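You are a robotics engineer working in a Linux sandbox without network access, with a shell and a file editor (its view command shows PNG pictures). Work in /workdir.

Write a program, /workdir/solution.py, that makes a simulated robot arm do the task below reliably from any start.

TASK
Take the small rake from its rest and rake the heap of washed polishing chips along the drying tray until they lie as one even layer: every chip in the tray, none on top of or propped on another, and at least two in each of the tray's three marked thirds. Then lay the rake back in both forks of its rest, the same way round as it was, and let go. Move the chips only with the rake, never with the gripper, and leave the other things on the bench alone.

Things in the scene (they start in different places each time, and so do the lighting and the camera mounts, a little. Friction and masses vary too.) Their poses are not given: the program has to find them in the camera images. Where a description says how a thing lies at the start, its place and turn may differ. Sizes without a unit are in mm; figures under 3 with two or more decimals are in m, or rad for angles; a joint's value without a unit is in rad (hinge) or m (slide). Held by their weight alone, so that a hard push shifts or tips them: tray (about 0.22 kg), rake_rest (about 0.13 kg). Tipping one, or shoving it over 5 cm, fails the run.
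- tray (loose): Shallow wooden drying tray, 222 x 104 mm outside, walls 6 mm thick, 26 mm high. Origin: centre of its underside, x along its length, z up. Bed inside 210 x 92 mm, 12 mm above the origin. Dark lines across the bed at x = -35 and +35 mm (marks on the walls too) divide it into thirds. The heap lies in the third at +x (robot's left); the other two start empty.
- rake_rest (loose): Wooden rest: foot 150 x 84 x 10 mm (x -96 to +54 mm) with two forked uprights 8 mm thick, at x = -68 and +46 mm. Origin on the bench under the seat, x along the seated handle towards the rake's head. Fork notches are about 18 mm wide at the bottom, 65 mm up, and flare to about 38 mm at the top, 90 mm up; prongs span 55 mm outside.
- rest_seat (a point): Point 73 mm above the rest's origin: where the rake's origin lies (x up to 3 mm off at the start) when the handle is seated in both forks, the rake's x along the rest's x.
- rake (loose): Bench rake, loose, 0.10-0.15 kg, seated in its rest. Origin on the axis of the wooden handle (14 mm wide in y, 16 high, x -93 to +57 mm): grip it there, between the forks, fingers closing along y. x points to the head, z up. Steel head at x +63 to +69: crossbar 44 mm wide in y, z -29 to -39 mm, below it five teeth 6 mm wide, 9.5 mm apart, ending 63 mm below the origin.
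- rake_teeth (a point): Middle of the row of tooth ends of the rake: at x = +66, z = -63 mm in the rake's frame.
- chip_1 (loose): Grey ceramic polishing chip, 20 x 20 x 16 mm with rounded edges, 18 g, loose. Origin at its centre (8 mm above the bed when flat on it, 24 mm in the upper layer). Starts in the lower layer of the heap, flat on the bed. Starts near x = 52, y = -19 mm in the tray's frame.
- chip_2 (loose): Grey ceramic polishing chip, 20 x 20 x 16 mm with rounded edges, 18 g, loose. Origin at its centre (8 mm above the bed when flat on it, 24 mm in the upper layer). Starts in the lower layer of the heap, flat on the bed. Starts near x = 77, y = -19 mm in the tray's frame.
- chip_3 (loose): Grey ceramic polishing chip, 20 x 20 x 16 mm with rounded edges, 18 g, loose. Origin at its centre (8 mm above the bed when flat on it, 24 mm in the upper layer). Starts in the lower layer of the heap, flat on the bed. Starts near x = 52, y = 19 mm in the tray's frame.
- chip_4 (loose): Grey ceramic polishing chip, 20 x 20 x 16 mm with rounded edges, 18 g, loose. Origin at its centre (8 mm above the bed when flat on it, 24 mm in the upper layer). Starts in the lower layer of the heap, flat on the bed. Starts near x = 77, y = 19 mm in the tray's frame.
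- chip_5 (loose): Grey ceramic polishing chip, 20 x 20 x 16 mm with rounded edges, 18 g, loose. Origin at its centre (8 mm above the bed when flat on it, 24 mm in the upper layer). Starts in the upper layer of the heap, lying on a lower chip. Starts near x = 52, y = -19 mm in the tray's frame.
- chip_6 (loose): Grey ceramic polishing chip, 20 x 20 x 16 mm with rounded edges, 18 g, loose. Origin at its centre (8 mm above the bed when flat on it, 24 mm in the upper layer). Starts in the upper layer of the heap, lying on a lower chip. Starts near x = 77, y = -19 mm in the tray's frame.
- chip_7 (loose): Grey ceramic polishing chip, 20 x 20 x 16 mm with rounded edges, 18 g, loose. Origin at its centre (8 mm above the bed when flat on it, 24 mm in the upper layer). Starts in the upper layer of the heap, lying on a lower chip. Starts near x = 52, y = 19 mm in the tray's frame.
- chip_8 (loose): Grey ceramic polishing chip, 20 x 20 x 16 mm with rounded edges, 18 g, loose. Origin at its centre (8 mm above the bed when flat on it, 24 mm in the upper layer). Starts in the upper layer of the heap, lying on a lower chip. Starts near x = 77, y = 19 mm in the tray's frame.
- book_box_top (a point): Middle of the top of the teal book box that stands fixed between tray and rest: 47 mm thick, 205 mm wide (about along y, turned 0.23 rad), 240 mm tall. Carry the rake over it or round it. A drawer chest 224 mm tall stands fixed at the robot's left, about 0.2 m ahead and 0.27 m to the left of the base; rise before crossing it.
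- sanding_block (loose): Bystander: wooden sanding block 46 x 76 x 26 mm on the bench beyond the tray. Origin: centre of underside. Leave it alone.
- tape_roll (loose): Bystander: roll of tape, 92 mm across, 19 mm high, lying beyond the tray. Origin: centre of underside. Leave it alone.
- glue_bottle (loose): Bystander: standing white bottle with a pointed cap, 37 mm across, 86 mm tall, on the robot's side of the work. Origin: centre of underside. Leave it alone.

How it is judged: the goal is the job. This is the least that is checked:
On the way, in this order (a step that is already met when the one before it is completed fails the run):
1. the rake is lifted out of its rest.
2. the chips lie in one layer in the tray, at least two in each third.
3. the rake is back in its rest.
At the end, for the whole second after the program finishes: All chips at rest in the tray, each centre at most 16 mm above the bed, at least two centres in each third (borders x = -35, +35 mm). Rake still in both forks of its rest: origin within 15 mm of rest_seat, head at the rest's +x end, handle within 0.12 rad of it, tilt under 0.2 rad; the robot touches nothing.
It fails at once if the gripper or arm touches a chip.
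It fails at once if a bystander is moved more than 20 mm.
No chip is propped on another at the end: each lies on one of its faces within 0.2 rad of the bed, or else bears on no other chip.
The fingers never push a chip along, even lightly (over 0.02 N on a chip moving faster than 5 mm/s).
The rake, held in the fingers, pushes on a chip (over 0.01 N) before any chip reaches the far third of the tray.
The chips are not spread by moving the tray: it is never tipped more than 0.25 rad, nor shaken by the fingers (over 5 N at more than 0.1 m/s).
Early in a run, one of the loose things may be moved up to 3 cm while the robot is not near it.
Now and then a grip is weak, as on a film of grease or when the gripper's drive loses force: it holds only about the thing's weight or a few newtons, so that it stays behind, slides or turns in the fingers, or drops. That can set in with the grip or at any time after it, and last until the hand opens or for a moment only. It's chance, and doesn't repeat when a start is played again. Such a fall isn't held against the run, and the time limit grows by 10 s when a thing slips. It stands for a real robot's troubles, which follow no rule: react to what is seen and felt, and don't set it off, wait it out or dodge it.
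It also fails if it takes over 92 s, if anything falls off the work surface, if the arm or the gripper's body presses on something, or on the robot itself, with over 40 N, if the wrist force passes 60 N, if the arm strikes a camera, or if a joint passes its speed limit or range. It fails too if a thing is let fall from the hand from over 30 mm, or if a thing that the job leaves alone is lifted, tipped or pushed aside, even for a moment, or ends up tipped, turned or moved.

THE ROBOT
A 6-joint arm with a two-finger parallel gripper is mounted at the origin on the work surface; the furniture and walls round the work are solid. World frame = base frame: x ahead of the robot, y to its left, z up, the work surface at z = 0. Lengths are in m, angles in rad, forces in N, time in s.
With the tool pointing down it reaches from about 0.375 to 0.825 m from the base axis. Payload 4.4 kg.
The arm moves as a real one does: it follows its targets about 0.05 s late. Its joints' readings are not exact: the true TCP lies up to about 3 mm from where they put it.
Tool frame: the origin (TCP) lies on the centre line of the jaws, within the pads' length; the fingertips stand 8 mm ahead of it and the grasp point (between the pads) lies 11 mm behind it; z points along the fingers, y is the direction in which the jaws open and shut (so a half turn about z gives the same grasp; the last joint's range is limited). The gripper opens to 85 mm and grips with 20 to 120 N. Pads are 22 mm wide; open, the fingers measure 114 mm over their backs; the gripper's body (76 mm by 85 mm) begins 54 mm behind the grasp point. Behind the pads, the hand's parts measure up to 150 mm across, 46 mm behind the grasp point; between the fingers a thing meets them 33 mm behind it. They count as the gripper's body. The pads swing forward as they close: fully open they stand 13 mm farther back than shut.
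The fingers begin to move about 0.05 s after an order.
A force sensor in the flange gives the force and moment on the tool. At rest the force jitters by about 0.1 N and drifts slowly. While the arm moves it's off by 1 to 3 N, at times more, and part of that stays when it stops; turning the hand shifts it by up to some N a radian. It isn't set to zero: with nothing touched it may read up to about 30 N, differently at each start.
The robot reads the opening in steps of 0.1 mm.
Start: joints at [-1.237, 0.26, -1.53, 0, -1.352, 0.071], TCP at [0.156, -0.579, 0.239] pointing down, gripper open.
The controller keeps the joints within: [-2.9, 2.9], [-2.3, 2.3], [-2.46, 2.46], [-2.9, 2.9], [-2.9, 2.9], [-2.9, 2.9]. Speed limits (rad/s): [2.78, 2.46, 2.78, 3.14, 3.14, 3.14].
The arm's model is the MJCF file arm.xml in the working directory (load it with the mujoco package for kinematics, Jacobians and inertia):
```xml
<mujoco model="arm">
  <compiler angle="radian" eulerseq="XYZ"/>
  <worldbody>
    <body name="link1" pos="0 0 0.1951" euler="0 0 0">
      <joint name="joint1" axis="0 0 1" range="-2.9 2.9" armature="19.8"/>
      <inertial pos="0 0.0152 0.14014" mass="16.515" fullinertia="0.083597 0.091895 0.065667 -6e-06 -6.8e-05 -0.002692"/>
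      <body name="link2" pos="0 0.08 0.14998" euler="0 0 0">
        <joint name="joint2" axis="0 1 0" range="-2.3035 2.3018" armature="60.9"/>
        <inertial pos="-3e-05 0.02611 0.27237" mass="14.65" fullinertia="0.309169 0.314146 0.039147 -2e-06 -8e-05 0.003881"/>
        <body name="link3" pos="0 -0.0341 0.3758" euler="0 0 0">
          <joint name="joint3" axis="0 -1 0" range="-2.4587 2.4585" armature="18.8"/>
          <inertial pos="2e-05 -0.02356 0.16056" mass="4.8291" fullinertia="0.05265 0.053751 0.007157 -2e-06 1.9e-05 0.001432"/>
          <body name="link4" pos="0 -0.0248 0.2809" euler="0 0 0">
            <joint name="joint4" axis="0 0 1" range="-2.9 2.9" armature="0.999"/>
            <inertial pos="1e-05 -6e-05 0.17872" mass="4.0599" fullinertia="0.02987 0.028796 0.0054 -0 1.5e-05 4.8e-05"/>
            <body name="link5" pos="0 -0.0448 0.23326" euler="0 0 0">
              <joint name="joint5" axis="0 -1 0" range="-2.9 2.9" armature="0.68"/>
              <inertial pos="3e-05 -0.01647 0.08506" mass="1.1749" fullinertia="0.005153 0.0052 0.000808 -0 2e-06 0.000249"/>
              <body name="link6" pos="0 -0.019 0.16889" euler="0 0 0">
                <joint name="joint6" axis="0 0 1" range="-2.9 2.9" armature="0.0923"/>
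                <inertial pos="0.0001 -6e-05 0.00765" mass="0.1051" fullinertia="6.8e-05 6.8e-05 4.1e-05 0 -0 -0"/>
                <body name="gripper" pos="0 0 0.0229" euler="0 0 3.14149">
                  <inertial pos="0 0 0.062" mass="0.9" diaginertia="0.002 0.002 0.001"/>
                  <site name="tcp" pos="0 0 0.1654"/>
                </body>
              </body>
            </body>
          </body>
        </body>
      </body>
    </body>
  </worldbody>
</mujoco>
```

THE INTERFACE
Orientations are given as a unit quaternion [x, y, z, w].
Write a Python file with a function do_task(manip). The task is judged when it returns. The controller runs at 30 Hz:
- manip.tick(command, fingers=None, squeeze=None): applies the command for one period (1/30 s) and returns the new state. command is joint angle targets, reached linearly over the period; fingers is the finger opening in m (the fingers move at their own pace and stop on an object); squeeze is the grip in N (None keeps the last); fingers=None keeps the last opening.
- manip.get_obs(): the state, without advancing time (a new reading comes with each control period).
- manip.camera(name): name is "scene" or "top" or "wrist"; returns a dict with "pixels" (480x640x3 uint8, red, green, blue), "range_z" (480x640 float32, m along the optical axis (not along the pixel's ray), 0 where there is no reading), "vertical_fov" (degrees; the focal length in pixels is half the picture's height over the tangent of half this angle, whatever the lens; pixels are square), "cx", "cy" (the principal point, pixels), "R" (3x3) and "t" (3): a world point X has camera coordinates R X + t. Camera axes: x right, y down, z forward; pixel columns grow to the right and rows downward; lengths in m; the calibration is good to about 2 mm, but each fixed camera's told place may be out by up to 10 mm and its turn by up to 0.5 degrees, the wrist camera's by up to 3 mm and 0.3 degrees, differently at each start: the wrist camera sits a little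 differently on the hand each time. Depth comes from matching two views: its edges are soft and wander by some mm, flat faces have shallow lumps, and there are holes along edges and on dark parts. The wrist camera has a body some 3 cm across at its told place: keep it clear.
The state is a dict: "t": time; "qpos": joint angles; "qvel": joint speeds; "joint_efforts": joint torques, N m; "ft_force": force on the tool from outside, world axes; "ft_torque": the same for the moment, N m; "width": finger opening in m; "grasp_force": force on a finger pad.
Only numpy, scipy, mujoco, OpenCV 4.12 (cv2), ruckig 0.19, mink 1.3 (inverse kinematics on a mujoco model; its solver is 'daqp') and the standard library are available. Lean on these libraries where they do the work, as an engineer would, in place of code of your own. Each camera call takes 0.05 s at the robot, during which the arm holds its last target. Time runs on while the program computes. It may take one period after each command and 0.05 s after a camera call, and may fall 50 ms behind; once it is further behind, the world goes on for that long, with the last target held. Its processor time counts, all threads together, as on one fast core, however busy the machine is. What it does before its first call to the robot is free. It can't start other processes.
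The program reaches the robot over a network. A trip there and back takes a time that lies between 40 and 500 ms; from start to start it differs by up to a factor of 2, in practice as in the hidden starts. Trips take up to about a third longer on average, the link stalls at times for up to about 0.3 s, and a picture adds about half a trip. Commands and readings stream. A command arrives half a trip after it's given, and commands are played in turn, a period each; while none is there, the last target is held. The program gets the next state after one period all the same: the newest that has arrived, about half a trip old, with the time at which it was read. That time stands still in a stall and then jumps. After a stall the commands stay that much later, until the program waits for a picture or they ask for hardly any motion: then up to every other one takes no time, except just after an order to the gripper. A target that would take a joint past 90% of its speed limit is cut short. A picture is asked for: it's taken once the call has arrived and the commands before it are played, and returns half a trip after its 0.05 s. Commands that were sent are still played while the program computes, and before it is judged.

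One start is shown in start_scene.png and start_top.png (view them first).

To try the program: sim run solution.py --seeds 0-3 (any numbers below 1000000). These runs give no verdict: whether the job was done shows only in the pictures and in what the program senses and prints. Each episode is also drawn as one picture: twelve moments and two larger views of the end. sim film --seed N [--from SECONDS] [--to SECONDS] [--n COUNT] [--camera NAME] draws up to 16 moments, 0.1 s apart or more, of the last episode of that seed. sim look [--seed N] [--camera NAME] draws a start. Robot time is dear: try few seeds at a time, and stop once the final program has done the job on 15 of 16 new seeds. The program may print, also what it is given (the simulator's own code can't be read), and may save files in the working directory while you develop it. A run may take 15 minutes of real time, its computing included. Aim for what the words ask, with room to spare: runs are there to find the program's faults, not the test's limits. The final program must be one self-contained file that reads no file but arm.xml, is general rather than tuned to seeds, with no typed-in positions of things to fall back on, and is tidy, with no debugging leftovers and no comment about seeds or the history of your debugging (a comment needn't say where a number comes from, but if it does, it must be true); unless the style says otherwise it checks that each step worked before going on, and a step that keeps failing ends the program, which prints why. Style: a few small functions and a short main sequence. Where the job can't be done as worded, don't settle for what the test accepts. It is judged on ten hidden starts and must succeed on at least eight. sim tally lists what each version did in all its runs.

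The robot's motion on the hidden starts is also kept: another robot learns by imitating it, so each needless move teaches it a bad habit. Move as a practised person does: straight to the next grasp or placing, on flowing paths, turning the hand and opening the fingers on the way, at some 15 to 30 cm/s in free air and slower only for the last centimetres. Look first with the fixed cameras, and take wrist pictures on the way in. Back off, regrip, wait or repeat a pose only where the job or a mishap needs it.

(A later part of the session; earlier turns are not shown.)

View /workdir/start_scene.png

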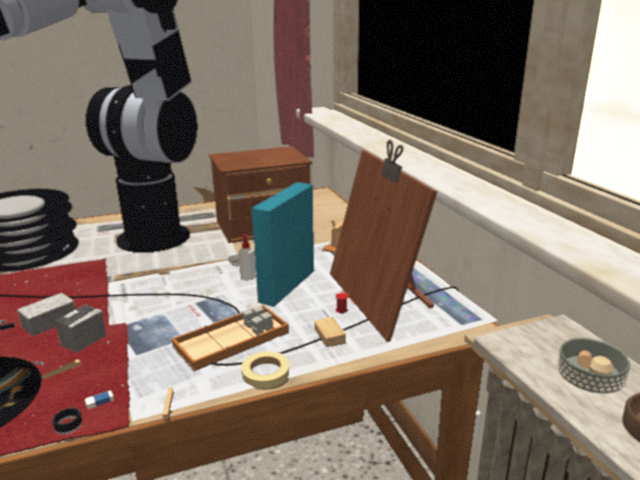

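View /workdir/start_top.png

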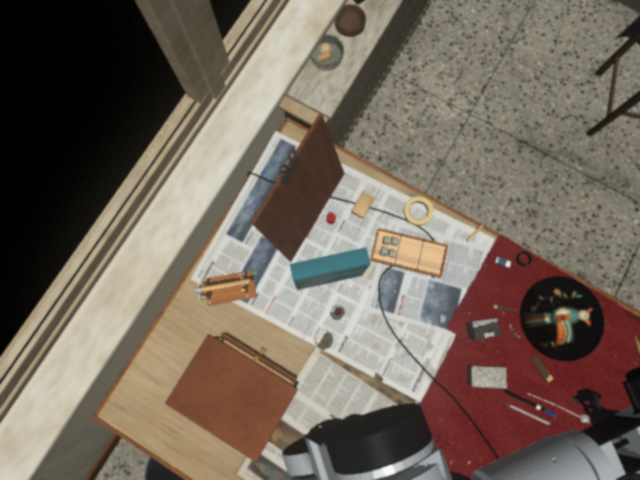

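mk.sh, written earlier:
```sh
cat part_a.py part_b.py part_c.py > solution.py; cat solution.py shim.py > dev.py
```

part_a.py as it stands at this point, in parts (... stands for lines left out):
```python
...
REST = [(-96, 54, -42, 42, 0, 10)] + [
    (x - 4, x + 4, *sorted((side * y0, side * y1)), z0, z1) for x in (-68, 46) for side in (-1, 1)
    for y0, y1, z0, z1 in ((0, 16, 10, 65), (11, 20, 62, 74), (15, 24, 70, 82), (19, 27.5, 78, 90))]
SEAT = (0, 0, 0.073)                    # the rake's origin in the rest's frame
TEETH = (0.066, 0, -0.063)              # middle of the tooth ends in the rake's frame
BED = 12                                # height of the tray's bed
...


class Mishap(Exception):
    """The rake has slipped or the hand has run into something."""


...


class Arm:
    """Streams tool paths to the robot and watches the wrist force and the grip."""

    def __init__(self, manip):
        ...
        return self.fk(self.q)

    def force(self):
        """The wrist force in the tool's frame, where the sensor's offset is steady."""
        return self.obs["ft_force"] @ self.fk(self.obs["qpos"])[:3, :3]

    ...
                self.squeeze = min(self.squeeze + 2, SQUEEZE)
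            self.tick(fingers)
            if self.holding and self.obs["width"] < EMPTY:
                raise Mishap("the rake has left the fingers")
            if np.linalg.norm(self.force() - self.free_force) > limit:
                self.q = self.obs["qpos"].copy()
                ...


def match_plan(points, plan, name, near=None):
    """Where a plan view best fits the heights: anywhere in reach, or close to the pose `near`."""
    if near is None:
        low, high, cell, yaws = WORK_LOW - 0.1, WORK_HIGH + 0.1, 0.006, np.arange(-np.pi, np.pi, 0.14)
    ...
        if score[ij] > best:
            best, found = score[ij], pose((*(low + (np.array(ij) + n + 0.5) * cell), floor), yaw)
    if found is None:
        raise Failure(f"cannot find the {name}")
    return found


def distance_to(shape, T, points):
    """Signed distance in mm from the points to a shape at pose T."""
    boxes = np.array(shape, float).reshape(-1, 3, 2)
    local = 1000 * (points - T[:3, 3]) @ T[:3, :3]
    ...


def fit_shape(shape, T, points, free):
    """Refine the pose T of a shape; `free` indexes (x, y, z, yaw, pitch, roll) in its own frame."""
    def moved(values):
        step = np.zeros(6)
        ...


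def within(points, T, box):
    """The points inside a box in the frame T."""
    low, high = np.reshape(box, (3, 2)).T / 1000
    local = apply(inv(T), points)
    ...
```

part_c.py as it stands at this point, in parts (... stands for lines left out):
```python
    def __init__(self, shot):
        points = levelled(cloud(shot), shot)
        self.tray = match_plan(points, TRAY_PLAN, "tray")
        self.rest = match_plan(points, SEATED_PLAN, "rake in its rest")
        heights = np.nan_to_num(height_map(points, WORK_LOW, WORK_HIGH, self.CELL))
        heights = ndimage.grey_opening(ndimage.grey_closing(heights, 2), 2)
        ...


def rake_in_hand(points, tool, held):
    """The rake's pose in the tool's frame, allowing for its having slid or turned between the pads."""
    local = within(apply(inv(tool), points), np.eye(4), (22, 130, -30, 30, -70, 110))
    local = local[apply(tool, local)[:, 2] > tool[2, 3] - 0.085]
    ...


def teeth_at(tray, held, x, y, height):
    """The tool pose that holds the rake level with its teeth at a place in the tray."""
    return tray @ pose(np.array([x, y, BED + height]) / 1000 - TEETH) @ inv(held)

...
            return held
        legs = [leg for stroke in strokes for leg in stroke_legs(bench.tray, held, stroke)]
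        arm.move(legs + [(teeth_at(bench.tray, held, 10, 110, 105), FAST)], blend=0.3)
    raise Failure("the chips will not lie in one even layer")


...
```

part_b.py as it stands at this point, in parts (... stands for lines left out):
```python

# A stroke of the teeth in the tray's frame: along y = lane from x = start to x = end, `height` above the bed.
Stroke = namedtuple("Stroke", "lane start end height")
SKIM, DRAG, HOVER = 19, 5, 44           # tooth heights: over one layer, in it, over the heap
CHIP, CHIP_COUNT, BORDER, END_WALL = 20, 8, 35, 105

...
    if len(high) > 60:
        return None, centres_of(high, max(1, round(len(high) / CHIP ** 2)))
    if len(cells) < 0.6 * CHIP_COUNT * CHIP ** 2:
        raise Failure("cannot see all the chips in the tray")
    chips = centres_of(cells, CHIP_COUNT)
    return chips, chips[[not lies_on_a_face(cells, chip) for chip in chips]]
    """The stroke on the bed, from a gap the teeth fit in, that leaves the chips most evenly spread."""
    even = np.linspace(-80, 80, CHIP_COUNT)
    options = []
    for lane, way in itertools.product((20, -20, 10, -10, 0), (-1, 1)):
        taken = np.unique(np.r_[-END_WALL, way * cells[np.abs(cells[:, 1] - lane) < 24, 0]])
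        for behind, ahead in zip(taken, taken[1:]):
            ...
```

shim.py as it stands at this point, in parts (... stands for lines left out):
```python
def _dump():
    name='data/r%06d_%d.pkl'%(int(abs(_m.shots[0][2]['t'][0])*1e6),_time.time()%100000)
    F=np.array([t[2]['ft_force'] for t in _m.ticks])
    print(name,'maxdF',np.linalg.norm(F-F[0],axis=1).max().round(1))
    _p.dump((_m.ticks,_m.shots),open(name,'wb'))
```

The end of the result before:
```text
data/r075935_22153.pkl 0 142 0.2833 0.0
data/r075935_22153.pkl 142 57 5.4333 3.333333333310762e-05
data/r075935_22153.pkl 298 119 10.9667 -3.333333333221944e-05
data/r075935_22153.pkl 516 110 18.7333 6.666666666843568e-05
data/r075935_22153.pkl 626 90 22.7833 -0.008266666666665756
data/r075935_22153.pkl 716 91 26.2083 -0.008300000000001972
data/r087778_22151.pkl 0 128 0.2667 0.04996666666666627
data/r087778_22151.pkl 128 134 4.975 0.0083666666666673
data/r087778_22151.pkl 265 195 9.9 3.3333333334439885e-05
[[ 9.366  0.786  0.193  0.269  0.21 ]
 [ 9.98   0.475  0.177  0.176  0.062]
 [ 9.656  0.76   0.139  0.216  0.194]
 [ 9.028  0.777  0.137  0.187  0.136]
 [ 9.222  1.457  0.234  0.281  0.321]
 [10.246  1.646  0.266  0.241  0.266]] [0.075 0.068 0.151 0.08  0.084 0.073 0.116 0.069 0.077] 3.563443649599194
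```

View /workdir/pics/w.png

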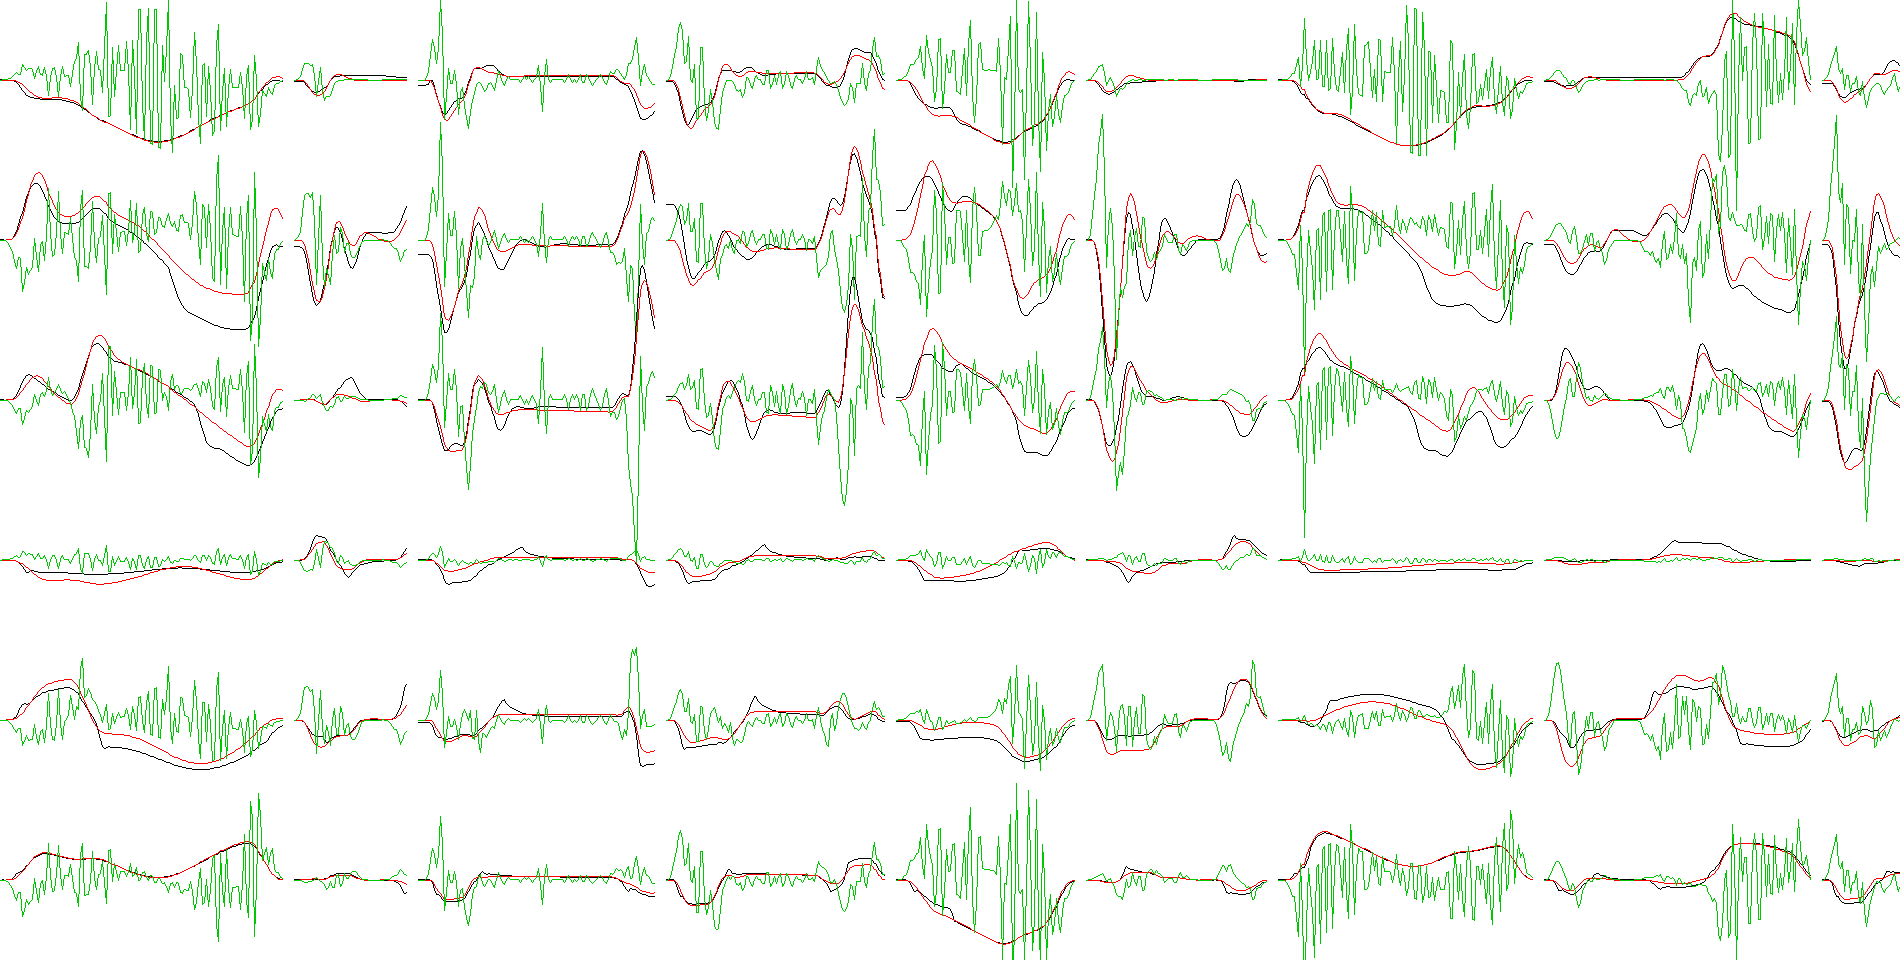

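```bash
cd /workdir; cat > part_a.py <<'E'
"""Rake a heap of chips into one even layer, then lay the rake back in its rest.

The top camera gives rough places; wrist pictures taken on the way in give exact ones. Strokes just
over the bottom layer sweep the upper chips down, and a stroke on the bed then shares the chips out.
Poses (4x4) and point clouds are in metres; shapes, chips and strokes are in millimetres.
"""
from collections import namedtuple
from itertools import product

import cv2
import mink
import mujoco
import numpy as np
from numpy.linalg import inv, norm
from scipy import ndimage, optimize, signal
from scipy.spatial.transform import Rotation

cv2.setNumThreads(1)

DT = 1 / 30
FAST, BRISK, NEAR, SLOW = 0.28, 0.2, 0.08, 0.055   # m/s, from free air down to contact
TURN_RATE = 1.2                         # rad/s
SWAY_PERIOD = 0.67                      # s, of the arm's own sway after a change of speed
TOUCH, SQUEEZE = 25, 80                 # N: closing on the handle, carrying it
OPEN, EMPTY = 0.04, 0.008               # m: fingers round the handle, fingers holding nothing
BUMP = 25                               # N, a wrist force that stops a move

# Shapes are boxes (x0, x1, y0, y1, z0, z1) in the thing's own frame.
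RAKE = [(-93, 57, -7, 7, -8, 8), (53, 61, -8.5, 8.5, -8.5, 8.5), (57, 69, -6, 6, -6, 6),
        (63, 69, -6, 6, -30, 0), (63, 69, -22, 22, -63, -29)]
TRAY = [(-111, 111, -52, 52, 0, 12), (-111, 111, -52, -46, 0, 26), (-111, 111, 46, 52, 0, 26),
        (-111, -105, -52, 52, 0, 26), (105, 111, -52, 52, 0, 26)]
REST = [(-96, 54, -42, 42, 0, 10)] + [
    (x - 4, x + 4, *sorted((side * y0, side * y1)), z0, z1) for x in (-68, 46) for side in (-1, 1)
    for y0, y1, z0, z1 in ((0, 16, 10, 65), (11, 20, 62, 74), (15, 24, 70, 82), (19, 27.5, 78, 90))]
HAND = [(-11, 11, -29, 29, -30, 8), (-19, 19, -45, 45, -55, -30), (-19, 19, -70, 70, -100, -50),
        (-38, 38, -43, 43, -200, -65), (60, 100, -30, 10, -160, -118)]
SEAT = (0, 0, 0.073)                    # the rake's origin in the rest's frame
TEETH = (0.066, 0, -0.063)              # middle of the tooth ends in the rake's frame
BED = 12                                # height of the tray's bed

# Plan views: a band of heights, and the rectangles (x0, x1, y0, y1, in or out) that lie in it.
TRAY_PLAN = [((-20, 7), [(-126, 126, -67, 67, 1), (-116, 116, -57, 57, 0)]),
             ((7, 21), [(-99, 35, -40, 40, 1)]),
             ((17, 34), [(-111, 111, -52, 52, 1), (-105, 105, -46, 46, 0)])]
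HEAPED_PLAN = TRAY_PLAN + [((34, 58), [(42, 87, -29, 29, 1), (42, 87, -9, 9, 0)])]
REST_PLAN = [((-20, 7), [(-111, 60, -57, 57, 1), (-101, 60, -47, 47, 0)]),
             ((7, 20), [(-96, 54, -42, 42, 1), (-96, 54, -12, 12, 0),
                        (-76, -60, -30, 30, 0), (38, 54, -30, 30, 0)]),
             ((62, 100), [(-72, -64, -27, 27, 1), (42, 50, -27, 27, 1)]),
             ((-20, 25), [(-98, -84, -28, 28, 1), (-98, -84, -14, 14, 0)])]
SEATED_PLAN = REST_PLAN + [((62, 100), [(-93, 57, -7, 7, 1)]), ((25, 100), [(60, 72, -22, 22, 1)])]

# Spheres (x, y, z, radius) in the tool's frame round camera, wrist and fingers, and round the rake.
WRIST_SPHERES = np.array([(80, -10, -135, 24), (0, 0, -90, 48), (0, 0, -140, 48), (0, 0, -200, 55),
                          (0, 0, -270, 65)]) / 1000
HAND_SPHERES = np.r_[WRIST_SPHERES, np.array([(0, 42, -62, 26), (0, -42, -62, 26), (0, 0, -15, 28)]) / 1000]
RAKE_SPHERES = np.array([(-85, 0, 0, 12), (-45, 0, 0, 12), (60, 0, 0, 12), (66, 0, -45, 28),
                         (30, 0, -65, 28)]) / 1000
WORK_LOW, WORK_HIGH = np.array([0.28, -0.65]), np.array([0.85, 0.65])   # the arm's reach ahead


class Failure(Exception):
    """A step cannot be done."""


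class Mishap(Exception):
    """A step went wrong and is worth another try."""


# ---------------------------------------------------------------- geometry

def pose(p=(0, 0, 0), yaw=0.0, pitch=0.0, roll=0.0):
    T = np.eye(4)
    T[:3, :3] = Rotation.from_euler("ZYX", [yaw, pitch, roll]).as_matrix()
    T[:3, 3] = p
    return T


def apply(T, points):
    return points @ T[:3, :3].T + T[:3, 3]


def yaw_of(T):
    return np.arctan2(T[1, 0], T[0, 0])


def raised(T, dz):
    return pose((0, 0, dz)) @ T


def apart(A, B):
    """Distance and angle between two poses."""
    return norm(A[:3, 3] - B[:3, 3]), Rotation.from_matrix(A[:3, :3] @ B[:3, :3].T).magnitude()


def as_row(tool):
    """Position and angles from pointing down; the yaw is kept on the side the last joint can reach."""
    yaw, pitch, roll = Rotation.from_matrix(tool[:3, :3] * (1, -1, -1)).as_euler("ZYX")
    bearing = np.arctan2(tool[1, 3], tool[0, 3])
    return np.r_[tool[:3, 3], bearing + (yaw - bearing + np.pi) % (2 * np.pi) - np.pi, pitch, roll]


def as_tools(rows):
    tools = np.tile(np.eye(4), (len(rows), 1, 1))
    tools[:, :3, :3] = Rotation.from_euler("ZYX", rows[:, 3:]).as_matrix() * (1, -1, -1)
    tools[:, :3, 3] = rows[:, :3]
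    return tools


def blended_path(start, legs, blend):
    """One pose a period along straight legs (pose, speed), rounded off so as not to set the arm swaying."""
    knots = np.array([as_row(start)] + [as_row(T) for T, _ in legs])
    steps = np.diff(knots, axis=0)
    spans = np.maximum(norm(steps[:, :3], axis=1) / [speed for _, speed in legs],
                       norm(steps[:, 3:], axis=1) / TURN_RATE)
    times = np.r_[0, np.cumsum(spans + 1e-6)]
    echo = np.r_[0.6, np.zeros(round(SWAY_PERIOD / 2 / DT) - 1), 0.4]
    window = np.convolve(np.hanning(round(blend / DT) + 2)[1:-1], echo)
    t = np.arange(DT, times[-1] + len(window) * DT, DT)
    rows = np.transpose([np.interp(t, times, x) for x in (knots - knots[0]).T])
    return as_tools(knots[0] + signal.lfilter(window, window.sum(), rows, axis=0))


# ---------------------------------------------------------------- the arm

WRIST_CAMERA = pose((0.08016, -0.00967, -0.13551), 1.5700, -0.0004, -0.3156)   # as told, in the tool's frame


class Arm:
    """Streams tool paths to the robot and watches the wrist force and the grip."""

    def __init__(self, manip):
        self.config = mink.Configuration(mujoco.MjModel.from_xml_path("arm.xml"))
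        self.task = mink.FrameTask("tcp", "site", position_cost=1.0, orientation_cost=0.3)
        self.limits = [mink.ConfigurationLimit(self.config.model, min_distance_from_limits=0.04)]
        self.manip = manip
        self.obs = manip.get_obs()
        self.q = self.obs["qpos"].copy()
        self.free_force = self.force()
        self.squeeze = TOUCH
        self.held = None                # the rake's pose in the tool's frame while it is gripped

    def fk(self, q):
        self.config.update(q)
        return self.config.get_transform_frame_to_world("tcp", "site").as_matrix()

    def ik(self, T, q):
        self.config.update(q)
        self.task.set_target(mink.SE3.from_matrix(T))
        for _ in range(2):
            step = mink.solve_ik(self.config, [self.task], 1.0, "daqp", 1e-5, limits=self.limits)
            self.config.integrate_inplace(step, 1.0)
        return self.config.q

    @property
    def tool(self):
        return self.fk(self.q)

    def reaches(self, goal):
        q = self.q
        for T in as_tools(np.linspace(as_row(self.tool), as_row(goal), 10)):
            q = self.ik(T, q)
        return max(apart(self.fk(q), goal)) < 0.002

    def force(self):
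        """The wrist force in the tool's frame, where the sensor's offset is steady."""
        return self.obs["ft_force"] @ self.fk(self.obs["qpos"])[:3, :3]

    def move(self, legs, fingers=None, blend=0.3):
        for T in blended_path(self.tool, legs, blend):
            if self.held is not None:   # built up gradually, as the pads swing forward under load
                self.squeeze = min(self.squeeze + 2, SQUEEZE)
            self.q = self.ik(T, self.q)
            self.obs = self.manip.tick(self.q, fingers, self.squeeze)
            if self.held is not None and self.obs["width"] < EMPTY:
                raise Mishap("the rake has left the fingers")
            if norm(self.force() - self.free_force) > BUMP:
                self.back_off()
                raise Mishap("the hand has run into something")

    def back_off(self):
        for self.q in np.linspace(self.q, self.ik(raised(self.fk(self.obs["qpos"]), 0.01), self.q), 10):
            self.obs = self.manip.tick(self.q)

    def set_fingers(self, opening):
        """Work the fingers until they get there or stop on something, and return their opening."""
        self.squeeze, self.held = TOUCH, None
        for _ in range(45):
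            self.obs = self.manip.tick(self.q, opening, self.squeeze)
            gripping = opening == 0 and self.obs["grasp_force"] > TOUCH / 2
            if gripping or abs(self.obs["width"] - opening) < 0.006:
                break
        return self.obs["width"]

    def look(self):
        """World points from a wrist picture, less the hand's own, and the tool's pose when it was taken."""
        shot = self.manip.camera("wrist")
        self.obs = self.manip.get_obs()
        self.free_force = self.force()
        tool = inv(WRIST_CAMERA @ np.r_[np.c_[shot["R"], shot["t"]], [(0, 0, 0, 1)]])
        points = cloud(shot, max_step=0.012)
        x, y, z = apply(inv(tool), points).T
        between_pads = (np.abs(y) < 0.0045) & (z > -0.04)
        own = (np.abs(x) < 0.045) & (z < -0.04) | (np.abs(x) < 0.022) & (z < 0.012) & ~between_pads
        return points[~(own & (np.abs(y) < 0.085))], tool


# ---------------------------------------------------------------- seeing

def cloud(shot, max_step=np.inf):
    """World points of a picture, leaving out those smeared across a step in depth."""
    depth, square = shot["range_z"], np.ones((3, 3), np.uint8)
    step = cv2.dilate(depth, square) - cv2.erode(np.where(depth > 0, depth, np.float32(9)), square)
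    v, u = np.nonzero((depth > 0) & (step < max_step))
    focal = len(depth) / 2 / np.tan(np.radians(shot["vertical_fov"]) / 2)
    rays = np.c_[(u - shot["cx"]) / focal, (v - shot["cy"]) / focal, np.ones(len(u))]
    return (rays * depth[v, u, None] - shot["t"]) @ shot["R"]


def levelled(points):
    """The points with heights taken from the plane of the bench."""
    near = points[np.abs(points[:, 2]) < 0.03][::11]
    A = np.c_[near[:, :2], np.ones(len(near))]
    plane = np.array([0, 0, np.percentile(near[:, 2], 35)])
    for tolerance in (0.008, 0.006, 0.004, 0.004):
        on = np.abs(near[:, 2] - A @ plane) < tolerance
        plane = np.linalg.lstsq(A[on], near[on, 2], rcond=None)[0]
    return np.c_[points[:, :2], points[:, 2] - points[:, :2] @ plane[:2] - plane[2]]


def height_map(points, low, high, cell):
    """The highest point in each cell; NaN where there is none."""
    shape = np.ceil((high - low) / cell).astype(int)
    ij = np.floor((points[:, :2] - low) / cell).astype(int)
    inside = np.all((ij >= 0) & (ij < shape), axis=1)
    heights = np.full(shape, -np.inf)
    np.maximum.at(heights, tuple(ij[inside].T), points[inside, 2])
    return np.where(np.isfinite(heights), heights, np.nan)


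def within(points, T, box):
    """The points inside a box in the frame T."""
    low, high = np.reshape(box, (3, 2)).T / 1000
    local = apply(inv(T), points)
    return points[np.all((local > low) & (local < high), axis=1)]


def thinned(points, count):
    return points[np.random.default_rng(0).permutation(len(points))[:count]]


def voxels(points, size=0.003):
    """One of the points from each small cube."""
    return points[np.unique(np.floor(points / size) @ (1, 1e4, 1e8), return_index=True)[1]]


def distance_to(shape, T, points):
    """Signed distance in mm from the points to a shape at pose T."""
    boxes = np.array(shape, float).reshape(-1, 3, 2)
    local = 1000 * (points - T[:3, 3]) @ T[:3, :3]
    x, y, z = np.abs(local.T[:, None] - boxes.mean(2).T[..., None]) - np.ptp(boxes, axis=2).T[..., None] / 2
    outside = np.sqrt(np.maximum(x, 0) ** 2 + np.maximum(y, 0) ** 2 + np.maximum(z, 0) ** 2)
    return (outside + np.minimum(np.maximum(np.maximum(x, y), z), 0)).min(0)


def fit_shape(shape, T, points, free):
    """Refine the pose T of a shape; `free` indexes (x, y, z, yaw, pitch, roll) in its own frame."""
    def moved(values):
        step = np.zeros(6)
        step[free] = values
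        return T @ pose(step[:3] / 1000, *step[3:] / 100)

    points = thinned(points, 8000)
    values = np.zeros(len(free))
    for reach, scale in ((8, 3.0), (4, 1.0)):
        near = points[distance_to(shape, moved(values), points) < reach][:1500]
        values = optimize.least_squares(
            lambda v: np.r_[distance_to(shape, moved(v), near), 0.05 * v], values,
            loss="soft_l1", f_scale=scale, x_scale=1.0, max_nfev=12, ftol=1e-4).x
    return moved(values)


def match_plan(points, plan, name, near=None):
    """Where a plan view best fits the heights: anywhere in reach, or close to the pose `near`."""
    if near is None:
        low, high, cell, yaws = WORK_LOW - 0.1, WORK_HIGH + 0.1, 0.006, np.arange(-np.pi, np.pi, 0.14)
    else:
        low, high, cell = near[:2, 3] - 0.205, near[:2, 3] + 0.205, 0.0035
        yaws = yaw_of(near) + np.arange(-0.36, 0.37, 0.06)
    heights = height_map(points[points[:, 2] < 0.11], low, high, cell)
    floor = np.percentile(heights[np.abs(heights) < 0.03], 35)
    heights = 1000 * (heights - floor)
    bands = [np.where(np.isnan(heights), 0.5, (heights > z0) & (heights < z1)).astype(np.float32)
             for (z0, z1), _ in plan]
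    n = int(0.145 / cell)
    x, y = np.mgrid[-n:n + 1, -n:n + 1] * cell * 1000
    best, found = 0.58, None
    for yaw in yaws:
        u, v = x * np.cos(yaw) + y * np.sin(yaw), y * np.cos(yaw) - x * np.sin(yaw)
        score = 0
        for band, (_, rectangles) in zip(bands, plan):
            mask = np.zeros(x.shape, np.float32)
            for x0, x1, y0, y1, value in rectangles:
                mask[(u >= x0) & (u <= x1) & (v >= y0) & (v <= y1)] = value
            score = score + cv2.matchTemplate(band, mask / mask.sum(), cv2.TM_CCORR) / len(plan)
        ij = np.unravel_index(score.argmax(), score.shape)
        if score[ij] > best:
            best, found = score[ij], pose((*(low + (np.array(ij) + n + 0.5) * cell), floor), yaw)
    if found is None:
        raise Mishap(f"cannot find the {name}")
    return found


def on_surface(T, points, box):
    """The pose T moved up or down until the middle of the box lies in the flat surface seen there."""
    return raised(T, np.median(within(points, T, box)[:, 2]) - T[2, 3] - np.mean(box[4:]) / 1000)


def find_tray(points, near):
    points = points[::3]
    tray = on_surface(match_plan(points, TRAY_PLAN, "tray", near), points, (-98, 98, -40, 40, BED - 6, BED + 6))
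    walls = within(points, tray, (-120, 120, -60, 60, 16, 29))
    x, y, _ = np.abs(apply(inv(tray), walls).T)
    return fit_shape(TRAY, tray, walls[(x > 0.1) | (y > 0.042)], [0, 1, 3])


def find_rest(points, near):
    points = points[::3]
    rest = on_surface(match_plan(points, REST_PLAN, "rest", near), points, (-55, 35, -38, 38, 4, 16))
    sides = points[np.abs(apply(inv(rest), points)[:, 1]) > 0.012]
    foot = within(sides, rest, (-105, 60, -50, 50, 7, 13))
    forks = within(sides, rest, (-80, 56, -35, 35, 60, 95))
    return fit_shape(REST, rest, np.r_[thinned(foot, 2 * len(forks)), forks], [0, 1, 3])


def rods(points, count=3):
    """The ends of the most rod-like straight runs of points."""
    rng = np.random.default_rng(0)
    for _ in range(count):
        if len(points) < 60:
            return
        best, run = -np.inf, None
        for a in points[rng.integers(len(points), size=400)]:
            around = points[norm(points - a, axis=1) < 0.17]
            span = norm(around - a, axis=1)
            for b in thinned(around[(span > 0.04) & (span < 0.09)], 3):
                off = norm(np.cross(around - a, b - a), axis=1) / norm(b - a)
                score = np.sum(off < 0.008) - np.sum((off > 0.012) & (off < 0.02))
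                if score > best:
                    best, run = score, around[off < 0.01]
        if run is None:
            return
        middle = run.mean(0)
        axis = np.linalg.svd(run - middle, full_matrices=False)[2][0]
        yield middle + np.outer(np.percentile((run - middle) @ axis, (1, 99)), axis)
        points = points[norm(np.cross(points - middle, axis), axis=1) > 0.012]


def rake_poses(ends):
    """The ways a rake could lie with the top of its handle along a rod."""
    for tail, head in (ends, ends[::-1]):
        x, y, z = head - tail
        for end, along in ((tail, 0.091), (head, -0.067)):
            T = pose(end, np.arctan2(y, x), -np.arctan2(z, np.hypot(x, y)))
            yield from (T @ pose((along, 0, -0.006), roll=roll) for roll in np.arange(-3, 3.1, 0.3))


def rake_score(T, loose):
    """How many points lie on the rake at pose T, counting only if both its handle and its head are seen."""
    x, _, z = apply(inv(T), loose[np.abs(distance_to(RAKE, T, loose)) < 3.5]).T
    handle, head = np.sum(x < 0.05), np.sum(z < -0.02)
    return min(handle, 20 * head) + 3 * min(head, handle // 3)


def find_rake(points, guess, tray, rest):
    """The rake's pose, as expected or however it has fallen; None if it is not in the picture."""
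    loose = voxels(within(points, pose((*guess[:2, 3], rest[2, 3])), (-280, 280, -280, 280, 7, 125)))
    loose = loose[(distance_to(TRAY, tray, loose) > 3) & (distance_to(REST, rest, loose) > 3)]

    def best_fit(guesses):
        fits = [fit_shape(RAKE, T, loose, list(range(6))) for T in guesses]
        return max((T for T in fits if rake_score(T, loose) > 230), key=lambda T: rake_score(T, loose), default=None)

    rake = best_fit([guess])
    if rake is None or apart(rake, guess)[1] > 0.15:
        guesses = []
        for ends in rods(loose):
            near = loose[norm(loose - ends.mean(0), axis=1) < 0.13]
            guesses += sorted(rake_poses(ends), key=lambda T: rake_score(T, near))[-3:]
        rake = best_fit(guesses)
    return rake


def rake_in_hand(points, tool, held):
    """The rake's pose in the tool's frame, allowing for its having slid or turned between the pads."""
    own = within(points, tool, (-110, 130, -28, 28, -60, 120))
    own = thinned(apply(inv(tool), own[own[:, 2] > tool[2, 3] - 0.115]), 3000)
    if len(own) < 200:
        raise Mishap("cannot see the rake in the hand")
    if np.mean(np.abs(distance_to(RAKE, held, own)) < 4) < 0.85:
        slips = product(np.arange(-0.6, 1.5, 0.1), np.arange(-0.04, 0.041, 0.005), np.arange(-0.02, 0.021, 0.005))
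        held = min((pose(pitch=-turn) @ held @ pose((x, 0, z)) for turn, x, z in slips),
                   key=lambda T: np.minimum(np.abs(distance_to(RAKE, T, own[:150])), 8).sum())
    return fit_shape(RAKE, held, own, [0, 1, 2, 4])
E
sed -i 's/itertools.product/product/; s/np.linalg.norm/norm/; s/^SKIM, DRAG, HOVER = 19, 5, 44 /SKIM, DRAG, HOVER = 20, 5, 44 /; s/raise Failure("cannot see all/raise Mishap("cannot see all/' part_b.py
cat > part_c.py <<'E'


# ---------------------------------------------------------------- the bench and the ways across it

class Bench:
    """Where the things are, as last seen, and how much room there is round them."""
    CELL = 0.01

    def __init__(self, shot):
        points = levelled(cloud(shot))
        self.tray = match_plan(points, HEAPED_PLAN, "tray")
        self.rest = match_plan(points, SEATED_PLAN, "rake in its rest")
        self.rake, self.rake_lost = self.seat, False
        self.chips_even = False
        heights = np.nan_to_num(height_map(points, WORK_LOW, WORK_HIGH, self.CELL))
        heights = ndimage.grey_opening(ndimage.grey_closing(heights, 2), 2)
        free = np.arange(0.5, 60) * self.CELL > np.where(heights > 0.012, heights, 0)[..., None]
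        self.room = ndimage.distance_transform_edt(free, self.CELL) - self.CELL / 2

    @property
    def seat(self):
        return self.rest @ pose(SEAT)

    def clearance(self, frames, spheres, enough=0.035):
        """For each frame, the least gap between its spheres and the things standing on the bench."""
        frames = np.asarray(frames)
        centres = spheres[:, :3] @ frames[:, :3, :3].transpose(0, 2, 1) + frames[:, None, :3, 3]
        index = (centres - (*WORK_LOW, 0)) / self.CELL - 0.5
        gaps = ndimage.map_coordinates(self.room, index.T, order=1, mode="nearest").T - spheres[:, 3]
        return np.minimum(gaps.min(1), enough)

    def route(self, start, goal, spheres):
        """Legs of a short way from start to goal that keeps the spheres clear."""
        share = np.linspace(0, 1, 41)
        straight = as_tools(np.linspace(as_row(start), as_row(goal), len(share)))
        best = np.inf
        for k, dx, dz in product((8, 14, 20, 26, 32), np.arange(0, -0.13, -0.03), np.arange(0, 0.25, 0.04)):
            tools = straight.copy()
            tools[:, :3, 3] += np.outer(np.interp(share, [0, share[k], 1], [0, 1, 0]), (dx, 0, dz))
            tight = 0.045 - self.clearance(tools, spheres, 0.045)
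            cramped = np.maximum(0, 0.34 - norm(tools[:, :2, 3], axis=1))
            steps = norm(np.diff(tools[:, :3, 3], axis=0), axis=1)
            cost = steps.sum() * (1 + 250 * np.sum(tight ** 2 + cramped ** 2))
            if cost < best:
                best, via = cost, tools[k]
        return [(via, FAST), (goal, FAST)]


def carried(held):
    """Spheres round the hand and the rake in it."""
    return np.r_[HAND_SPHERES, np.c_[apply(held, RAKE_SPHERES[:, :3]), RAKE_SPHERES[:, 3]]]


def carry_to(arm, bench, goal):
    """Lift the rake clear of whatever it is in, and carry it to the goal."""
    start, legs = arm.tool, []
    if start[2, 3] < 0.14:
        legs = [(raised(start, 0.015), NEAR), (raised(start, 0.185 - start[2, 3]), BRISK)]
        start = legs[-1][0]
    arm.move(legs + bench.route(start, goal, carried(arm.held)), blend=0.4)


def grip(lean, along=0.012, depth=0.010):
    """The tool's pose in the rake's frame: camera over the head, hand leaning towards the tail."""
    return pose((along, 0, 0), pitch=-lean, roll=np.pi) @ pose((0, 0, depth))


LEANS = (0.25, 0.2, 0.3, 0.15, 0.35, 0.1, 0.4, 0.45, 0.5)


def choose_grasp(arm, bench, points):
    """A tool pose on the handle that touches nothing else and leaves room at the rest too."""
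    roll = np.arctan2(bench.rake[2, 1], bench.rake[2, 2])
    quarter = np.pi / 2 * np.round(roll / (np.pi / 2))
    tilt = np.clip(roll - quarter, -0.4, 0.4)
    upright = bench.rake @ pose(roll=tilt - roll)
    grips = [grip(lean, along, depth) for along in (0.012, 0, -0.015, -0.03, 0.022)
             for depth in (0.010, 0.003, -0.002) for lean in LEANS + (0, -0.15, -0.3)]
    room = bench.clearance(upright @ grips, WRIST_SPHERES)
    if quarter == 0:
        room = np.minimum(room, bench.clearance(bench.seat @ grips, WRIST_SPHERES))
    others = voxels(within(points, upright, (-200, 160, -110, 110, -70, 220)))
    others = others[distance_to(RAKE, bench.rake, others) > 5]
    for i in np.argsort(-np.floor(room / 0.004), kind="stable"):
        grasp = upright @ grips[i]
        if room[i] > -0.005 and np.sum(distance_to(HAND, grasp, others) < 2.5) < 3 and arm.reaches(grasp):
            return grasp
    raise Failure("there is no room to grip the rake where it lies")


def choose_parking(arm, bench):
    """A tool pose that stands the rake on its teeth on a bare patch of the bench nearby."""
    on_side = abs(arm.held[1, 1]) < 0.7
    here = arm.tool @ arm.held
    rolls, turns = ((-0.35, 0.35), np.arange(-3, 3.1, 0.4)) if on_side else ((0,), (0, -0.3, 0.3))
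    places = np.array([pose((x, y, bench.tray[2, 3] + 0.001))
                       for x, y in product(np.arange(0.34, 0.6, 0.02), np.arange(-0.4, 0.3, 0.03))])
    footprint = np.array([(x, 0, 0.005, 0) for x in (0.01, -0.04, -0.08, -0.12, -0.16)])
    options = []
    for roll, turn, pitch in product(rolls, turns, (-0.3, -0.15, 0)):
        spots = places @ pose(yaw=yaw_of(here) + turn)
        tools = spots @ pose((0, 0, 0.022 * abs(roll)), 0, pitch, roll) @ pose(np.negative(TEETH)) @ inv(arm.held)
        lean = np.arccos(-tools[0, 2, 2])
        lowest = (tools[0, 2, :3] @ HAND_SPHERES[:, :3].T + tools[0, 2, 3] - HAND_SPHERES[:, 3]).min()
        if lean < (1.3 if on_side else 1.1) and lowest > 0.008:
            clear = (bench.clearance(spots, footprint, 1) > 0.045) & (bench.clearance(tools, HAND_SPHERES) > 0.03)
            options += [(apart(T, arm.tool)[0] + 0.05 * abs(turn) + 0.2 * pitch, T) for T in tools[clear]]
    for _, tool in sorted(options, key=lambda option: option[0])[:60]:
        if norm(tool[:2, 3]) > 0.39 and arm.reaches(tool):
            return tool
    raise Failure("there is nowhere to set the rake down for a new grip")


def teeth_at(tray, held, x, y, height):
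    """The tool pose that holds the rake level with its teeth at a place in the tray."""
    return tray @ pose(np.array([x, y, BED + height]) / 1000 - TEETH) @ inv(held)


def stroke_legs(tray, held, stroke):
    lane, start, end, height = stroke
    back = end + 3 * np.sign(start - end)
    return [(teeth_at(tray, held, x, lane, z), speed) for x, z, speed in (
        (start, HOVER, BRISK), (start, height + 10, NEAR), (start, height, SLOW),
        (end, height, SLOW if height == SKIM else NEAR), (back, height + 4, SLOW), (back, HOVER, NEAR))]


# ---------------------------------------------------------------- the steps

def locate_rake(arm, bench):
    """Bring the empty hand over the rake and measure it; search from higher up if it has fallen."""
    for back, height in ((0.015, 0.175), (0.09, 0.28), (0.0, 0.36), (0.2, 0.36))[bench.rake_lost:]:
        over = pose((*bench.rake[:2, 3], height), yaw_of(bench.rake)) @ pose((-back, 0, 0))
        lean = LEANS[bench.clearance([bench.seat @ grip(lean) for lean in LEANS], WRIST_SPHERES).argmax()]
        views = [raised(over, dz) @ grip(lean) for dz in (0, 0.02, 0.04, 0.08, 0.12)]
        view = views[bench.clearance(views, HAND_SPHERES, 0.015).argmax()]
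        start = arm.tool @ pose((0, 0, -0.04 * (arm.tool[2, 3] < 0.14)))
        arm.move([(start, BRISK)] + bench.route(start, view, HAND_SPHERES), fingers=OPEN, blend=0.4)
        points, _ = arm.look()
        if apart(bench.rake, bench.seat)[0] < 0.1:
            seen = inv(bench.rest) @ bench.rake
            bench.rest = find_rest(points, bench.rest)
            bench.rake = bench.rest @ seen
        rake = find_rake(points, bench.rake, bench.tray, bench.rest)
        if rake is not None:
            bench.rake, bench.rake_lost = rake, False
            return points
    raise Failure("cannot find the rake")


def is_seated(bench):
    distance, angle = apart(bench.rake, bench.seat)
    return distance < 0.009 and angle < 0.09


def pick_up(arm, bench, points):
    grasp = choose_grasp(arm, bench, points)
    arm.move([(grasp @ pose((0, 0, -0.035)), BRISK), (grasp, NEAR)])
    if not 0.011 < arm.set_fingers(0) < 0.021:
        arm.set_fingers(OPEN)
        raise Mishap("the fingers did not close on the handle")
    arm.held = inv(grasp) @ bench.rake
    if len(within(apply(bench.rake, RAKE_SPHERES[:, :3]), bench.tray, (-125, 125, -66, 66, -50, 150))):
        bench.chips_even = False        # it lay in the tray, so the chips need another look
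    if abs(arm.held[1, 1]) < 0.7 or arm.held[2, 2] > 0:
        set_down(arm, bench)
        raise Mishap("the rake lay on its side")
    _, pitch, _ = Rotation.from_matrix(inv(arm.held)[:3, :3]).as_euler("ZYX")
    arm.held = pose(arm.held[:3, 3], pitch=pitch, roll=np.pi)   # the pads square it up


def set_down(arm, bench):
    """Stand the rake on the bench and let go, so that it can be gripped afresh."""
    parked = choose_parking(arm, bench)
    carry_to(arm, bench, raised(parked, 0.07))
    arm.move([(raised(parked, 0.015), NEAR), (parked, SLOW / 2)])
    bench.rake = parked @ arm.held
    arm.set_fingers(OPEN)


def look_holding(arm):
    """A wrist picture, which also updates the rake's pose in the hand and tells whether it has slipped."""
    points, tool = arm.look()
    before, arm.held = arm.held, rake_in_hand(points, tool, arm.held)
    distance, angle = apart(before, arm.held)
    return points, distance > 0.006 or angle > 0.12


def spread_chips(arm, bench):
    def view():                         # beside the tray, so that the rake hides none of it
        return teeth_at(bench.tray, arm.held, 35, 116, 108)

    carry_to(arm, bench, view())
    for _ in range(10):
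        points, slipped = look_holding(arm)
        bench.tray = find_tray(points, bench.tray)
        if slipped:
            set_down(arm, bench)
            raise Mishap("the rake slipped in the fingers")
        strokes = plan_strokes(chip_cells(points, bench.tray))
        if not strokes:
            bench.chips_even = True
            return
        legs = [leg for stroke in strokes for leg in stroke_legs(bench.tray, arm.held, stroke)]
        arm.move(legs + [(view(), BRISK)])
    raise Failure("the chips will not lie in one even layer")


def put_back(arm, bench):
    views = [bench.rest @ pose((x, y, z)) @ inv(arm.held)
             for z in (0.23, 0.26, 0.29) for x in (-0.06, -0.04) for y in (0.06, 0.045, 0.075)]
    carry_to(arm, bench, views[bench.clearance(views, carried(arm.held)).argmax()])
    points, slipped = look_holding(arm)
    bench.rest = find_rest(points, bench.rest)
    seated = bench.seat @ inv(arm.held)
    between_forks = -0.04 < inv(arm.held)[0, 3] < 0.027
    if slipped and not (between_forks and bench.clearance([seated], WRIST_SPHERES)[0] > 0.02):
        set_down(arm, bench)
        raise Mishap("the rake slipped in the fingers")
    above = raised(seated, 0.105)
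    arm.move(bench.route(arm.tool, above, carried(arm.held))
             + [(raised(seated, 0.02), 0.13), (raised(seated, 0.0005), SLOW)])
    bench.rake = bench.seat
    arm.set_fingers(OPEN)


def do_job(arm, bench):
    """Carry on from wherever things stand; True once the chips are even and the rake is seen in its rest."""
    if arm.held is not None and arm.obs["width"] < EMPTY:
        bench.rake, bench.rake_lost = arm.fk(arm.obs["qpos"]) @ arm.held, True
        arm.held = None
    if arm.held is None:
        points = locate_rake(arm, bench)
        if bench.chips_even and is_seated(bench):
            return True
        pick_up(arm, bench, points)
    if not bench.chips_even:
        spread_chips(arm, bench)
    put_back(arm, bench)
    return False


def do_task(manip):
    arm = Arm(manip)
    try:
        bench = Bench(manip.camera("top"))
        for _ in range(8):
            try:
                if do_job(arm, bench):
                    print("Done: the chips lie in one even layer and the rake is in its rest.")
                    return
            except Mishap as mishap:
                print("Trying again:", mishap)
        raise Failure("too many tries went wrong")
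    except (Failure, Mishap) as reason:
        print("Stopped:", reason)
E
sed -i "s/^for _n in .*/for _n in 'find_rest find_tray rake_in_hand plan_strokes find_chips choose_grasp choose_parking find_rake'.split():/" shim.py
sh mk.sh
cat > rp.py <<'E'
"offline perception replay"
import sys,pickle,time,glob
from solution import *
import solution as S
np.set_printoptions(suppress=True,linewidth=200)
def fm(r): return None if r is None else '%s %s'%((r[:3,3]*1e3).round(1),Rotation.from_matrix(r[:3,:3]).as_euler('ZYX').round(3))
class M:
    def __init__(s,f): s.ticks,s.shots=pickle.load(open(f,'rb')); s.k=0
    def get_obs(s): return s.ticks[max(0,s.shots[s.k][1]-1)][2]
    def camera(s,n): return s.shots[s.k][2]
def T(f,*a):
    t=time.process_time();r=f(*a);print('   [%s %.0f ms]'%(f.__name__,1e3*(time.process_time()-t)),end=' ');return r
if __name__=='__main__':
  for f in sys.argv[1:]:
    m=M(f);A=Arm(m);B=T(Bench,m.camera('top'));print(fm(B.tray),fm(B.rest))
    for m.k in range(1,len(m.shots)):
        A.q=m.ticks[m.shots[m.k][1]-1][0]
        P,tool=T(A.look)
        if m.get_obs()['width']>.03:
            B.rest=T(find_rest,P,B.rest);B.rake=T(find_rake,P,B.seat,B.tray,B.rest);print(fm(B.rest),fm(B.rake))
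            loose=voxels(within(P,pose((*B.rake[:2,3],B.rest[2,3])),(-280,280,-280,280,7,125)));loose=loose[distance_to(REST,B.rest,loose)>3];print(rake_score(B.rake,loose))
            g=T(choose_grasp,A,B,P);held=inv(g)@B.rake;print(fm(held),B.clearance([B.seat@grip(l) for l in LEANS],WRIST_SPHERES,1).round(3))
        else:
            own = within(P, tool, (-110, 130, -28, 28, -60, 120));own=apply(inv(tool), own[own[:, 2] > tool[2, 3] - 0.115]);print(np.mean(np.abs(distance_to(RAKE,held,own))<4).round(3),end='')
            held=T(rake_in_hand,P,tool,held);print(fm(held))
            if tool[1,3]<0:
                B.tray=T(find_tray,P,B.tray);c=T(chip_cells,P,B.tray);print(fm(B.tray),len(c),T(plan_strokes,c))
                A.held=held;print(fm(T(choose_parking,A,B)))
            else: print(fm(T(find_rest,P,B.rest)))
E
python rp.py data/r075935_22153.pkl data/r087778_22151.pkl
```

```text
   [Bench 517 ms] [ 555.  -267.     2.5] [1.618 0.    0.   ] [483.  339.    2.5] [1.338 0.    0.   ]
   [look 28 ms]    [find_rest 303 ms]    [find_rake 130 ms] [483.2 347.2   2.4] [1.372 0.    0.   ] [483.6 346.6  75.4] [ 1.375 -0.006  0.087]
585
   [choose_grasp 64 ms] [-10.8   0.   -8.2] [-0.    -0.45   3.142] [ 0.011  0.004  0.017 -0.003  0.024 -0.009  0.026  0.026  0.025]
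   [look 65 ms] 0.106   [rake_in_hand 561 ms] [ -8.9  -0.9 -14.1] [-0.    -0.299  3.142]
   [find_tray 55 ms]    [chip_cells 30 ms]    [plan_strokes 15 ms] [ 557.2 -256.9    2.5] [1.627 0.    0.   ] 1668 [Stroke(lane=np.float32(-20.0), start=np.float32(97.730965), end=np.float32(-11.052567), height=20), Stroke(lane=np.float32(20.0), start=np.float32(98.62594), end=np.float32(-10.633331), height=20)]
   [choose_parking 66 ms] [ 444.1 -226.3   37.6] [ 1.618 -0.599  3.142]
   [look 61 ms] 1.0   [rake_in_hand 126 ms] [ -9.3   0.8 -14.2] [-0.    -0.299  3.142]
   [find_tray 161 ms]    [chip_cells 46 ms]    [plan_strokes 50 ms] [ 556.8 -257.2    2.6] [1.628 0.    0.   ] 3048 [Stroke(lane=-20, start=np.float64(95.75), end=np.float64(-3.5), height=5)]
   [choose_parking 77 ms] [ 442.9 -225.9   37.8] [ 1.627 -0.599  3.142]
   [look 50 ms] 1.0   [rake_in_hand 64 ms] [ -9.3   0.9 -14.3] [-0.    -0.299  3.142]
   [find_tray 173 ms]    [chip_cells 33 ms]    [plan_strokes 50 ms] [ 556.9 -257.2    2.7] [1.628 0.    0.   ] 3032 []
   [choose_parking 64 ms] [ 442.8 -225.9   37.8] [ 1.627 -0.599  3.142]
   [look 48 ms] 1.0   [rake_in_hand 64 ms] [ -9.4   0.9 -14.3] [-0.    -0.299  3.142]
   [find_rest 236 ms] [482.2 348.3   2.2] [1.37 0.   0.  ]
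   [look 48 ms]    [find_rest 289 ms]    [find_rake 97 ms] [483.3 347.1   2.3] [1.367 0.    0.   ] [482.1 347.6  75.3] [ 1.375 -0.001  0.079]
533
   [choose_grasp 64 ms] [-10.8   0.   -8.2] [-0.    -0.45   3.142] [ 0.011  0.004  0.017 -0.003  0.024 -0.009  0.026  0.026  0.025]
   [Bench 532 ms] [ 537.  -231.     2.4] [1.338 0.    0.   ] [453.  249.    2.4] [1.618 0.    0.   ]
   [look 23 ms]    [find_rest 268 ms]    [find_rake 131 ms] [445.8 251.1   1.6] [1.733 0.    0.   ] [446.1 250.2  74.2] [ 1.722 -0.009  0.077]
562
   [choose_grasp 66 ms] [-11.6   0.   -6. ] [ 0.    -0.25  -3.142] [0.027 0.027 0.027 0.027 0.027 0.027 0.023 0.014 0.005]
   [look 62 ms] 0.062   [rake_in_hand 563 ms] [ -8.    1.5 -12.6] [ 0.    -0.102 -3.142]
   [find_tray 57 ms]    [chip_cells 30 ms]    [plan_strokes 14 ms] [ 531.7 -233.     1. ] [1.288 0.    0.   ] 1674 [Stroke(lane=np.float32(-20.0), start=np.float32(97.578384), end=np.float32(-9.266357), height=20), Stroke(lane=np.float32(20.0), start=np.float32(97.99746), end=np.float32(-10.378048), height=20)]
   [choose_parking 97 ms] [ 422.5 -197.2   34.2] [ 1.338 -0.402  3.142]
   [look 48 ms] 0.999   [rake_in_hand 98 ms] [ -8.2   2.2 -12.7] [ 0.    -0.101 -3.142]
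   [find_tray 173 ms]    [chip_cells 33 ms]    [plan_strokes 64 ms] [ 531.3 -233.     1.3] [1.288 0.    0.   ] 3092 [Stroke(lane=20, start=np.float64(17.5), end=np.float64(-47.5), height=5)]
   [choose_parking 110 ms] [ 418.5 -225.8   34.5] [ 1.287 -0.401  3.142]
   [look 35 ms] 1.0   [rake_in_hand 77 ms] [ -8.1   2.  -12.7] [ 0.    -0.101 -3.142]
   [find_tray 161 ms]    [chip_cells 33 ms]    [plan_strokes 34 ms] [ 530.4 -232.8    1.3] [1.281 0.    0.   ] 3014 []
   [choose_parking 97 ms] [ 418.7 -225.9   34.4] [ 1.288 -0.401  3.142]
   [look 49 ms] 0.967   [rake_in_hand 78 ms] [ -8.1   2.  -12.7] [ 0.    -0.101 -3.142]
   [find_rest 275 ms] [444.  251.8   1.2] [1.715 0.    0.   ]
   [look 35 ms]    [find_rest 288 ms]    [find_rake 110 ms] [444.9 251.2   1.5] [1.711 0.    0.   ] [443.8 251.   73.9] [ 1.716 -0.009  0.047]
577
   [choose_grasp 66 ms] [-11.6   0.   -6. ] [ 0.    -0.25  -3.142] [0.027 0.027 0.027 0.027 0.027 0.027 0.024 0.016 0.007]
```

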